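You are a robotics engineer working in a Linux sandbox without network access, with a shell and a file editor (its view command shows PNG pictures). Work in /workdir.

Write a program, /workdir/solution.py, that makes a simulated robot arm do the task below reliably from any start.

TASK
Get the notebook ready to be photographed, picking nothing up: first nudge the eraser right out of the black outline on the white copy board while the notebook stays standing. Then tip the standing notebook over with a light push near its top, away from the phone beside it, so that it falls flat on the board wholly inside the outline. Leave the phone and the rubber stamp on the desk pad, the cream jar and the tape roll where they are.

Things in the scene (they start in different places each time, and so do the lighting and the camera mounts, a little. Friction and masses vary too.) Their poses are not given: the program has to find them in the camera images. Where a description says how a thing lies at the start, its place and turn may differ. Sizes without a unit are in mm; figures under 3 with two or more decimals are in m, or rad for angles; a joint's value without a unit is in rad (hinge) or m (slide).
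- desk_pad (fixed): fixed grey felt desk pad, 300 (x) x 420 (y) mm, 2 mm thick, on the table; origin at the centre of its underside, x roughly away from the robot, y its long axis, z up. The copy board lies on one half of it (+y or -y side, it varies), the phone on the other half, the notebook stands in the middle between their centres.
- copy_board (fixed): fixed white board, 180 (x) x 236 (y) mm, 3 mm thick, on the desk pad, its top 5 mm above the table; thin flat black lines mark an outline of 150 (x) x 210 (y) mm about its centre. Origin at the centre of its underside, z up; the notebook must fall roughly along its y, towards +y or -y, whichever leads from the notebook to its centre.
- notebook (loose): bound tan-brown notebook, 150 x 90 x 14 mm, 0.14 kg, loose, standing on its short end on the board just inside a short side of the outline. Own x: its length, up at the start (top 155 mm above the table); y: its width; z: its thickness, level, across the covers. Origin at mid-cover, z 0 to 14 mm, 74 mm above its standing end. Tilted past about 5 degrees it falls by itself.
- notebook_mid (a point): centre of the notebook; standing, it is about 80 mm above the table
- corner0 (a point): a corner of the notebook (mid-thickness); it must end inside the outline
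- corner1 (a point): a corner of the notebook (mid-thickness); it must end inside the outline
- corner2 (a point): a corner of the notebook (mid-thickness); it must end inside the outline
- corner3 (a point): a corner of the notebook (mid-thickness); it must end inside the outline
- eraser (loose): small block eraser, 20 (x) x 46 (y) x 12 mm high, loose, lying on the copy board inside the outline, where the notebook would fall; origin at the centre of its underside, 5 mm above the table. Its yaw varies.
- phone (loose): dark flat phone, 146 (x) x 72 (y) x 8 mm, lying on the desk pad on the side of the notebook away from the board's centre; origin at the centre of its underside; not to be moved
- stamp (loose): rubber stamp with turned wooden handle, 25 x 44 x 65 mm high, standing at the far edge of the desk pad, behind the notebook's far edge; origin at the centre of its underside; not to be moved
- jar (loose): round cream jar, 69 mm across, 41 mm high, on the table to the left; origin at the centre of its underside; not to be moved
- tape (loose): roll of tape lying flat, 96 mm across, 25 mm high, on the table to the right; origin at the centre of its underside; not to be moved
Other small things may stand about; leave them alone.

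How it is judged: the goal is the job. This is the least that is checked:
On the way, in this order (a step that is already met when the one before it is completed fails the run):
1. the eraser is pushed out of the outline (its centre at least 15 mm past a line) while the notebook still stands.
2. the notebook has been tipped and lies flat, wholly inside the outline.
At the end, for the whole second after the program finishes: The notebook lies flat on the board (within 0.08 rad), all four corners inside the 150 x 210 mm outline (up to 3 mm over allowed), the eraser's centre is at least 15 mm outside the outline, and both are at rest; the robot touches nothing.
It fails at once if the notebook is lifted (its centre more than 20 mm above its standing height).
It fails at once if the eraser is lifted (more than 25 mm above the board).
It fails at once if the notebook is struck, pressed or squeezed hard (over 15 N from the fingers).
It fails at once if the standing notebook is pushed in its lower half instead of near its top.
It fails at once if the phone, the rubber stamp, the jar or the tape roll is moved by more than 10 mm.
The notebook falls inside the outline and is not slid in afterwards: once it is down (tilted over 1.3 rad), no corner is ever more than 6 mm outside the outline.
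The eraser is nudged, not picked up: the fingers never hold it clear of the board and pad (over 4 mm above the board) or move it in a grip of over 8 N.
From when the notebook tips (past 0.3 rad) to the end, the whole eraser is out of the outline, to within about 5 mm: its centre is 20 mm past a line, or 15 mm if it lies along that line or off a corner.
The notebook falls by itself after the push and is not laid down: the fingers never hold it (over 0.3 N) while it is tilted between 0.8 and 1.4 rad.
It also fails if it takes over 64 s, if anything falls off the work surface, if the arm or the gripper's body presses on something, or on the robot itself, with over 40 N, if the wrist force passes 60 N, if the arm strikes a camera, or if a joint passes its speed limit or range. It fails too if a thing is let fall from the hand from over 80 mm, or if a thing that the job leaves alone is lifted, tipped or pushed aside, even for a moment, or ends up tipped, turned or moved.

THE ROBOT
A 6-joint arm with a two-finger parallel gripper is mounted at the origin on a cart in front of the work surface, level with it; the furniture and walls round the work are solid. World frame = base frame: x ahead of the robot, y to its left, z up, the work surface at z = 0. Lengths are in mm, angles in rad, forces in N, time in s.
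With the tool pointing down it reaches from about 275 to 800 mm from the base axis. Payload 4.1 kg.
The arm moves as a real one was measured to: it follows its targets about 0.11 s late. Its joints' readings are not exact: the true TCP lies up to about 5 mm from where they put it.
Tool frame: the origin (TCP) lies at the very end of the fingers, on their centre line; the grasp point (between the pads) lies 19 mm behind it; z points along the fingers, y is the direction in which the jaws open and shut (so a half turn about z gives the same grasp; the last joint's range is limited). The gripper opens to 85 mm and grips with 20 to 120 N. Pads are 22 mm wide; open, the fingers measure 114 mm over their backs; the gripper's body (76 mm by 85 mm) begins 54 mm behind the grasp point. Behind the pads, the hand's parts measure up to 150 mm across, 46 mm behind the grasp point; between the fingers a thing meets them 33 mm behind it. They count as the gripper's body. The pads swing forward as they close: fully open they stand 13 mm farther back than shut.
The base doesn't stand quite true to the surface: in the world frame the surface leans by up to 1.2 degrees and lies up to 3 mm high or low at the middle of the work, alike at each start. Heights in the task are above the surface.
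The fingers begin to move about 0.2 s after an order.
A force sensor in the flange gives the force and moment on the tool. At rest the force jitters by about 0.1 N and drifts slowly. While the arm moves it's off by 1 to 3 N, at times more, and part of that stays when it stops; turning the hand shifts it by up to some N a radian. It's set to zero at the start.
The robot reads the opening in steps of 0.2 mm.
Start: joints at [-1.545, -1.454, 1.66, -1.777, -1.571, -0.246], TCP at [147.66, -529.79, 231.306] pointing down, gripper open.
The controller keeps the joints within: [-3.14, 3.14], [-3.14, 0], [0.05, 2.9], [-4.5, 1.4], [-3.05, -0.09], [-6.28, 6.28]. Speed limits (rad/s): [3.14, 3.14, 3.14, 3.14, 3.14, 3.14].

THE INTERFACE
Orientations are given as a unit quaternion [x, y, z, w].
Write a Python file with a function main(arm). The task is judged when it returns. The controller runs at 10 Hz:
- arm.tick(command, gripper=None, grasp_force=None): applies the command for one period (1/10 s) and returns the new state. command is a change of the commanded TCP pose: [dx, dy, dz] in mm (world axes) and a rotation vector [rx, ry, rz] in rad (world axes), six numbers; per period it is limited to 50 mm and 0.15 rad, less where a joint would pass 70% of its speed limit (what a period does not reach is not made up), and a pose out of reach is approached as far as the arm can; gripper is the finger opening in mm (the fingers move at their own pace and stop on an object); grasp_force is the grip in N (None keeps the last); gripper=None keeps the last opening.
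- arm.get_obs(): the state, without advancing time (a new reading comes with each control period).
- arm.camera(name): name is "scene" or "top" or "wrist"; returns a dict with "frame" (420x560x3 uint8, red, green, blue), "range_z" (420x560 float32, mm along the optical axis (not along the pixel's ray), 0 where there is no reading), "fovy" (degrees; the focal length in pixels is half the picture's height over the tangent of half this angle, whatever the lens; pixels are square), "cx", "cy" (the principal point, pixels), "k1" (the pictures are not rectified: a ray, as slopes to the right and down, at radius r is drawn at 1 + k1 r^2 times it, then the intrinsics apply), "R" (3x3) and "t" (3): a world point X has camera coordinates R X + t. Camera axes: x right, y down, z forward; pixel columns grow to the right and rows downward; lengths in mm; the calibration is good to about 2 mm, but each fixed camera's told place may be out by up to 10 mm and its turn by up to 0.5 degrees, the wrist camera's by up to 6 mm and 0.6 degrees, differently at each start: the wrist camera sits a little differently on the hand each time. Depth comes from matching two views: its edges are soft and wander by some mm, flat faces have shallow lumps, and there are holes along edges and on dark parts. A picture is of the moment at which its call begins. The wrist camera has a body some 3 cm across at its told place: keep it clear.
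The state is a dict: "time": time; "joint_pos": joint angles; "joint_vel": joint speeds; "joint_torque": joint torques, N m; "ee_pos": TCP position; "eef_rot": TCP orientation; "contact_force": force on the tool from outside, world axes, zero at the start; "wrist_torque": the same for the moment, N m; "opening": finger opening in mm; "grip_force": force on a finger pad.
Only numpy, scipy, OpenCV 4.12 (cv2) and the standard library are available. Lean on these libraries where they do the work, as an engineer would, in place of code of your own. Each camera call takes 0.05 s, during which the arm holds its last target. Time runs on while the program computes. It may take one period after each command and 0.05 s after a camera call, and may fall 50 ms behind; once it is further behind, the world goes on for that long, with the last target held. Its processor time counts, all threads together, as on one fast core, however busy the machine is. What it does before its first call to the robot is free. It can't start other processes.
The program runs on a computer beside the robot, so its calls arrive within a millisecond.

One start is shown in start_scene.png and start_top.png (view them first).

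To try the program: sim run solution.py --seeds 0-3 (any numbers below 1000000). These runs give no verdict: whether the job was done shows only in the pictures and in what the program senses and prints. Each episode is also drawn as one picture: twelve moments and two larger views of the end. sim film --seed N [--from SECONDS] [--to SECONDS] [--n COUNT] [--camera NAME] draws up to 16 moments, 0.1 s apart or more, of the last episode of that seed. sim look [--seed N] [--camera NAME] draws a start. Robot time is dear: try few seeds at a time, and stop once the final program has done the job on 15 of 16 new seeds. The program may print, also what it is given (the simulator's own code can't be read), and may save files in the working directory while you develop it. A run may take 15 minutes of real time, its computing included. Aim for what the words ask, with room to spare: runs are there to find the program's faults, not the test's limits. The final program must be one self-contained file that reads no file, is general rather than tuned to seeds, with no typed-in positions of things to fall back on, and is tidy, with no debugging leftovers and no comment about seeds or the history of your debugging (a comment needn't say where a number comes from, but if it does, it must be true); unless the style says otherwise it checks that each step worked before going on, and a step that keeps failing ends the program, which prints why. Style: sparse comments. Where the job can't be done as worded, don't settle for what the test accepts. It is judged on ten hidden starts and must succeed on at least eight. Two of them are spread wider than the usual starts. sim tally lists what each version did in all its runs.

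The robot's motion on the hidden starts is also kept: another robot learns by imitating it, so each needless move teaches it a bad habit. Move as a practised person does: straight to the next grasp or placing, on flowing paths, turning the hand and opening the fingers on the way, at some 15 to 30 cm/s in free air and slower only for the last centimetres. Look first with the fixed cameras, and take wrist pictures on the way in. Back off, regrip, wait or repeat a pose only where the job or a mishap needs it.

View /workdir/start_scene.png

View /workdir/start_top.png

```bash
cd /workdir; ls -la; sim --help; sim run --help; sim look --help; sim film --help; nproc; python3 -c "import matplotlib; print('mpl')"
```

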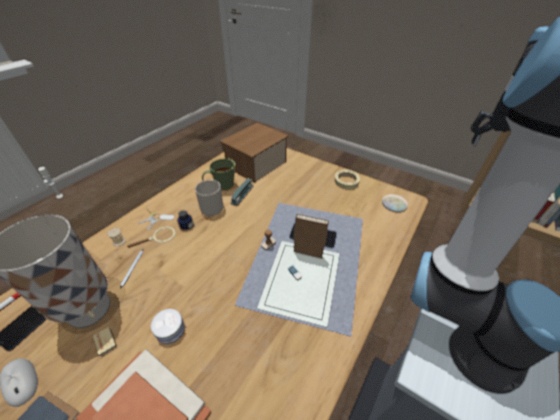

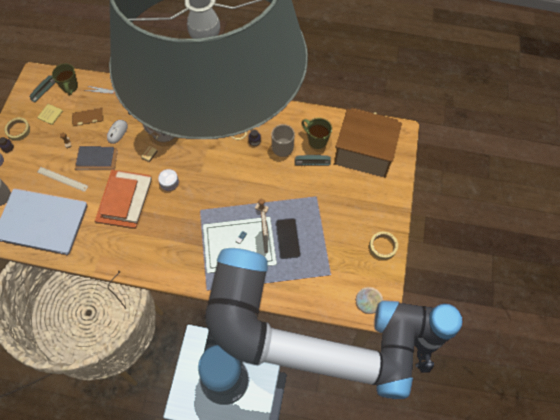

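```text
total 680
drwxr-xr-x  3 agent agent   4096 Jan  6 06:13 .
drwxr-xr-x 23 root  root    4096 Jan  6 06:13 ..
drwxr-xr-x  2 agent agent   4096 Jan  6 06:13 pics
-rw-r--r--  1 agent agent 341870 Jan  1  1970 start_scene.png
-rw-r--r--  1 agent agent 339954 Jan  1  1970 start_top.png
usage: sim [-h] {run,look,film,tally} ...

positional arguments:
  {run,look,film,tally}

options:
  -h, --help            show this help message and exit
usage: sim run [-h] [--seeds SEEDS] [--film] program

positional arguments:
  program

options:
  -h, --help     show this help message and exit
  --seeds SEEDS
  --film
usage: sim look [-h] [--seed SEED] [--camera CAMERA]

options:
  -h, --help       show this help message and exit
  --seed SEED
  --camera CAMERA
usage: sim film [-h] [--seed SEED] [--from START] [--to STOP] [--n N]
                [--camera CAMERA]

options:
  -h, --help       show this help message and exit
  --seed SEED
  --from START
  --to STOP
  --n N
  --camera CAMERA
4
Traceback (most recent call last):
  File "<string>", line 1, in <module>
    import matplotlib; print('mpl')
    ^^^^^^^^^^^^^^^^^
ModuleNotFoundError: No module named 'matplotlib'
```

```bash
cd /workdir; mkdir -p dev; cat > dev/grab.py <<'E'
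import numpy as np, pickle, time,os
def main(arm):
    o=arm.get_obs(); print(o)
    d={n:arm.camera(n) for n in ("scene","top","wrist")}
    d['obs']=o
    for n in ("scene","top","wrist"):
        c=d[n]; print(n,{k:v for k,v in c.items() if k not in('frame','range_z')}, -np.array(c['R']).T@np.array(c['t']))
    k=len([f for f in os.listdir('/workdir/dev') if f.startswith('g_')])
    pickle.dump(d,open('/workdir/dev/g_%d_%d.pkl'%(k,os.getpid()),'wb'))
E
sim run dev/grab.py --seeds 0-5; ls dev pics
```

```text
seed 0: ran (1.45 s)
  peaks (forces smoothed over 0.04 s; joint_speed as a share of its limit): {'wrist_N': 0.02, 'joint_speed': 0.0}
  printed:
    {'time': 0.0, 'joint_pos': array([-1.545108, -1.4535  ,  1.660008, -1.777296, -1.5708  , -0.246108]), 'joint_vel': array([ 5.47361790e-04, -3.56433282e-04, -1.36633947e-03, -8.81975402e-04,
           -1.07343860e-03,  6.65867844e-05]), 'joint_torque': array([ 4.74313859e-01, -2.79903284e+01, -2.26366447e+01, -2.53514848e+00,
            2.02146182e-02,  9.27294190e-03]), 'ee_pos': array([ 147.65557533, -529.78774662,  231.30185795]), 'eef_rot': array([ 7.96386292e-01, -6.04788288e-01, -4.03594020e-06, -2.10194528e-06]), 'contact_force': array([0., 0., 0.]), 'wrist_torque': array([-5.93361646e-05, -8.34878792e-04,  5.05026864e-04]), 'grip_force': 0.0, 'opening': 85.37599999999999}
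    scene {'fovy': 72.39964178624027, 'cx': 280.5211672629372, 'cy': 211.01863411134093, 'k1': -0.016164917900590842, 'R': array([[-0.85342048, -0.52119743, -0.00516908],
           [-0.34681987,  0.57523795, -0.74082203],
           [ 0.38908799, -0.63043995, -0.67168148]]), 't': array([459.0627842 , 313.6462378 , 653.08483124])} [246.44486331 470.57189403 673.39395677]
    top {'fovy': 40.72879030311074, 'cx': 271.82676103890367, 'cy': 200.68347321072866, 'k1': -0.11407355673039352, 'R': array([[ 0.18316542, -0.9830801 , -0.0019851 ],
           [-0.88573321, -0.16415118, -0.43420164],
           [ 0.42652914,  0.08128899, -0.90081352]]), 't': array([-138.25129008,  584.01420428, 1754.22973582])} [-205.62646419 -182.64503732 1833.53934334]
    wrist {'fovy': 67.44446516730282, 'cx': 278.4210228717721, 'cy': 209.90068042546346, 'k1': -0.06271198895729063, 'R': array([[-9.63292699e-01, -2.68453302e-01, -3.64585516e-06],
           [-2.54186128e-01,  9.12093337e-01,  3.21675546e-01],
           [-8.63515371e-02,  3.09868631e-01, -9.46849958e-01]]), 't': array([4.41183021e-02, 4.79485546e+02, 5.56549188e+02])} [ 169.97995111 -609.78086341  372.72980104]
seed 1: ran (1.45 s)
  peaks (forces smoothed over 0.04 s; joint_speed as a share of its limit): {'wrist_N': 0.02, 'joint_speed': 0.0}
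  printed:
    {'time': 0.0, 'joint_pos': array([-1.545096, -1.4535  ,  1.659996, -1.777308, -1.5708  , -0.246096]), 'joint_vel': array([-0.00027392,  0.00022252, -0.00119117, -0.00043712,  0.00121194,
            0.00110286]), 'joint_torque': array([ 4.79334224e-01, -2.80206865e+01, -2.26251864e+01, -2.53171039e+00,
            4.57972803e-02,  2.15714628e-02]), 'ee_pos': array([ 147.66212618, -529.79349832,  231.30886203]), 'eef_rot': array([ 7.96386292e-01, -6.04788288e-01,  3.46467899e-06,  7.26508417e-06]), 'contact_force': array([0., 0., 0.]), 'wrist_torque': array([0.00967672, 0.00645077, 0.00364629]), 'grip_force': 0.0, 'opening': 85.37599999999999}
    scene {'fovy': 72.39964178624027, 'cx': 280.5211672629372, 'cy': 211.01863411134093, 'k1': -0.016164917900590842, 'R': array([[-0.81907439, -0.57363736,  0.00757111],
           [-0.39089901,  0.54839274, -0.7392316 ],
           [ 0.41989893, -0.60844521, -0.67340873]]), 't': array([492.56859914, 331.26552367, 639.71910631])} [264.32432439 490.12617329 671.94508169]
    top {'fovy': 40.72879030311074, 'cx': 271.82676103890367, 'cy': 200.68347321072866, 'k1': -0.11407355673039352, 'R': array([[ 0.16023997, -0.9869075 , -0.01835058],
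           [-0.89696369, -0.13782536, -0.42007179],
           [ 0.41204282,  0.0837721 , -0.90730532]]), 't': array([-122.00187802,  551.40376332, 1759.68382723])} [-210.92635541 -191.81955045 1825.96086292]
    wrist {'fovy': 67.44446516730282, 'cx': 278.4210228717721, 'cy': 209.90068042546346, 'k1': -0.06271198895729063, 'R': array([[-9.63292699e-01, -2.68453302e-01, -3.64585516e-06],
           [-2.54186128e-01,  9.12093337e-01,  3.21675546e-01],
           [-8.63515371e-02,  3.09868631e-01, -9.46849958e-01]]), 't': array([5.11919579e-02, 4.79487364e+02, 5.56545022e+02])} [ 169.98686747 -609.7793317   372.72527118]
seed 2: ran (1.45 s)
  peaks (forces smoothed over 0.04 s; joint_speed as a share of its limit): {'wrist_N': 0.02, 'joint_speed': 0.0}
  printed:
    {'time': 0.0, 'joint_pos': array([-1.545096, -1.4535  ,  1.660008, -1.777296, -1.5708  , -0.246096]), 'joint_vel': array([-4.22026945e-04, -5.18990772e-04,  5.78242282e-04,  4.08174956e-05,
            6.36472554e-04, -8.06695243e-04]), 'joint_torque': array([ 4.74397026e-01, -2.80410936e+01, -2.26375494e+01, -2.53561000e+00,
            2.23152979e-02, -1.66638565e-02]), 'ee_pos': array([ 147.66193277, -529.78597472,  231.30185795]), 'eef_rot': array([ 7.96386292e-01, -6.04788288e-01, -4.03596542e-06, -2.10189685e-06]), 'contact_force': array([0., 0., 0.]), 'wrist_torque': array([-0.00014855,  0.00140582,  0.00106012]), 'grip_force': 0.0, 'opening': 85.37599999999999}
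    scene {'fovy': 72.39964178624027, 'cx': 280.5211672629372, 'cy': 211.01863411134093, 'k1': -0.016164917900590842, 'R': array([[-0.82886365, -0.55929998,  0.01298367],
           [-0.38660928,  0.55585849, -0.73590393],
           [ 0.40437397, -0.61498363, -0.67696147]]), 't': array([455.42482519, 328.84850601, 652.96894009])} [240.57732395 473.49106929 678.12263384]
    top {'fovy': 40.72879030311074, 'cx': 271.82676103890367, 'cy': 200.68347321072866, 'k1': -0.11407355673039352, 'R': array([[ 0.16157693, -0.98668085, -0.01880952],
           [-0.89170511, -0.1378051 , -0.43112846],
           [ 0.42279414,  0.08643296, -0.90209448]]), 't': array([-127.98655644,  577.23385931, 1788.06650122])} [-220.58198521 -201.28398783 1859.45950313]
    wrist {'fovy': 67.44446516730282, 'cx': 278.4210228717721, 'cy': 209.90068042546346, 'k1': -0.06271198895729063, 'R': array([[-9.63292699e-01, -2.68453302e-01, -3.64585516e-06],
           [-2.54186128e-01,  9.12093337e-01,  3.21675546e-01],
           [-8.63515371e-02,  3.09868631e-01, -9.46849958e-01]]), 't': array([6.00247268e-02, 4.79490807e+02, 5.56540306e+02])} [ 169.99584391 -609.7786394   372.7196991 ]
seed 3: ran (1.45 s)
  peaks (forces smoothed over 0.04 s; joint_speed as a share of its limit): {'wrist_N': 0.02, 'joint_speed': 0.0}
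  printed:
    {'time': 0.0, 'joint_pos': array([-1.545096, -1.4535  ,  1.659996, -1.777296, -1.570788, -0.246096]), 'joint_vel': array([-6.17614147e-04,  6.06553514e-04, -4.70272910e-05,  2.77230623e-04,
           -3.17777936e-04, -5.27794306e-04]), 'joint_torque': array([ 4.55020461e-01, -2.80753795e+01, -2.26427650e+01, -2.50963692e+00,
            3.32399780e-02, -3.30742773e-03]), 'ee_pos': array([ 147.66532158, -529.79013431,  231.30766201]), 'eef_rot': array([ 7.96386292e-01, -6.04788288e-01,  4.39784730e-06, -1.16872855e-06]), 'contact_force': array([0., 0., 0.]), 'wrist_torque': array([-0.00761794,  0.00119318,  0.00580735]), 'grip_force': 0.0, 'opening': 85.37599999999999}
    scene {'fovy': 72.39964178624027, 'cx': 280.5211672629372, 'cy': 211.01863411134093, 'k1': -0.016164917900590842, 'R': array([[-0.81667249, -0.5762981 ,  0.03043909],
           [-0.40702406,  0.53779772, -0.73831228],
           [ 0.4091179 , -0.61534877, -0.6737718 ]]), 't': array([464.74397226, 344.86342165, 656.05504037])} [251.50747158 486.06697146 682.50190207]
    top {'fovy': 40.72879030311074, 'cx': 271.82676103890367, 'cy': 200.68347321072866, 'k1': -0.11407355673039352, 'R': array([[ 0.18921034, -0.9819253 , -0.00470555],
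           [-0.89019507, -0.16950808, -0.42287085],
           [ 0.41442995,  0.0842004 , -0.90617775]]), 't': array([-150.1359031 ,  566.26007075, 1781.69740996])} [-205.89958924 -201.45621096 1853.2829444 ]
    wrist {'fovy': 67.44446516730282, 'cx': 278.4210228717721, 'cy': 209.90068042546346, 'k1': -0.06271198895729063, 'R': array([[-9.63292699e-01, -2.68453302e-01, -3.64585516e-06],
           [-2.54186128e-01,  9.12093337e-01,  3.21675546e-01],
           [-8.63515371e-02,  3.09868631e-01, -9.46849958e-01]]), 't': array([4.86907811e-02, 4.79489066e+02, 5.56547285e+02])} [ 169.98508612 -609.78225668  372.72686723]
seed 4: ran (1.45 s)
  peaks (forces smoothed over 0.04 s; joint_speed as a share of its limit): {'wrist_N': 0.02, 'joint_speed': 0.0}
  printed:
    {'time': 0.0, 'joint_pos': array([-1.545096, -1.4535  ,  1.659996, -1.777296, -1.5708  , -0.246096]), 'joint_vel': array([-0.00017633,  0.00029439, -0.00051481, -0.00091782, -0.00063132,
            0.0003491 ]), 'joint_torque': array([ 4.70359587e-01, -2.80590562e+01, -2.26428687e+01, -2.52642922e+00,
            1.61112252e-03, -1.26561646e-02]), 'ee_pos': array([ 147.66204187, -529.79021862,  231.307662  ]), 'eef_rot': array([ 7.96386292e-01, -6.04788288e-01, -2.85643215e-07,  2.58159366e-06]), 'contact_force': array([0., 0., 0.]), 'wrist_torque': array([ 0.00135136, -0.0025275 ,  0.01182746]), 'grip_force': 0.0, 'opening': 85.37599999999999}
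    scene {'fovy': 72.39964178624027, 'cx': 280.5211672629372, 'cy': 211.01863411134093, 'k1': -0.016164917900590842, 'R': array([[-0.83017813, -0.5570776 ,  0.0216523 ],
           [-0.39172299,  0.55524481, -0.73365953],
           [ 0.39668296, -0.6175498 , -0.6791722 ]]), 't': array([475.05483001, 337.36425584, 677.40218455])} [257.81956152 495.6522364  697.297201  ]
    top {'fovy': 40.72879030311074, 'cx': 271.82676103890367, 'cy': 200.68347321072866, 'k1': -0.11407355673039352, 'R': array([[ 0.13982563, -0.9900246 , -0.01732297],
           [-0.89349539, -0.11861377, -0.43312441],
           [ 0.42674908,  0.07603989, -0.90116766]]), 't': array([-131.62709478,  579.73098283, 1744.33991699])} [-208.00365446 -194.18939729 1820.75819599]
    wrist {'fovy': 67.44446516730282, 'cx': 278.4210228717721, 'cy': 209.90068042546346, 'k1': -0.06271198895729063, 'R': array([[-9.63292699e-01, -2.68453302e-01, -3.64585516e-06],
           [-2.54186128e-01,  9.12093337e-01,  3.21675546e-01],
           [-8.63515371e-02,  3.09868631e-01, -9.46849958e-01]]), 't': array([5.13456122e-02, 4.79485963e+02, 5.56544444e+02])} [ 169.98660934 -609.77783309  372.72517511]
seed 5: ran (1.45 s)
  peaks (forces smoothed over 0.04 s; joint_speed as a share of its limit): {'wrist_N': 0.02, 'joint_speed': 0.0}
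  printed:
    {'time': 0.0, 'joint_pos': array([-1.545096, -1.4535  ,  1.659996, -1.777308, -1.5708  , -0.246108]), 'joint_vel': array([ 2.76187833e-04,  1.26657186e-03, -7.56009574e-04, -1.44770275e-03,
            2.82874643e-04,  4.79134723e-05]), 'joint_torque': array([ 4.72649548e-01, -2.81014870e+01, -2.26660570e+01, -2.51575875e+00,
           -4.60247075e-03,  1.07907553e-02]), 'ee_pos': array([ 147.66212618, -529.79349832,  231.30886203]), 'eef_rot': array([ 7.96389921e-01, -6.04783510e-01,  3.46463540e-06,  7.26510496e-06]), 'contact_force': array([0., 0., 0.]), 'wrist_torque': array([-0.01138264, -0.0040034 , -0.0009711 ]), 'grip_force': 0.0, 'opening': 85.37599999999999}
    scene {'fovy': 72.39964178624027, 'cx': 280.5211672629372, 'cy': 211.01863411134093, 'k1': -0.016164917900590842, 'R': array([[-0.81900203, -0.57375821,  0.00609882],
           [-0.37267053,  0.52382053, -0.7659822 ],
           [ 0.43629389, -0.62961382, -0.64283285]]), 't': array([492.26089974, 348.22292865, 636.46657485])} [255.24862115 500.76056491 672.8719792 ]
    top {'fovy': 40.72879030311074, 'cx': 271.82676103890367, 'cy': 200.68347321072866, 'k1': -0.11407355673039352, 'R': array([[ 0.15751418, -0.98745279, -0.01123688],
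           [-0.88889046, -0.13681662, -0.43721272],
           [ 0.43018953,  0.07885556, -0.89928792]]), 't': array([-134.98546046,  577.18305595, 1780.86861457])} [-231.79639402 -194.75492264 1852.34859808]
    wrist {'fovy': 67.44446516730282, 'cx': 278.4210228717721, 'cy': 209.90068042546346, 'k1': -0.06271198895729063, 'R': array([[-9.63292699e-01, -2.68453302e-01, -3.64585516e-06],
           [-2.54186128e-01,  9.12093337e-01,  3.21675546e-01],
           [-8.63515371e-02,  3.09868631e-01, -9.46849958e-01]]), 't': array([5.54495237e-02, 4.79490199e+02, 5.56543136e+02])} [ 169.99152638 -609.78018965  372.72257446]
6 run
dev:
g_0_896.pkl
g_1_895.pkl
g_2_890.pkl
g_3_893.pkl
g_4_931.pkl
g_5_928.pkl
grab.py

pics:
```

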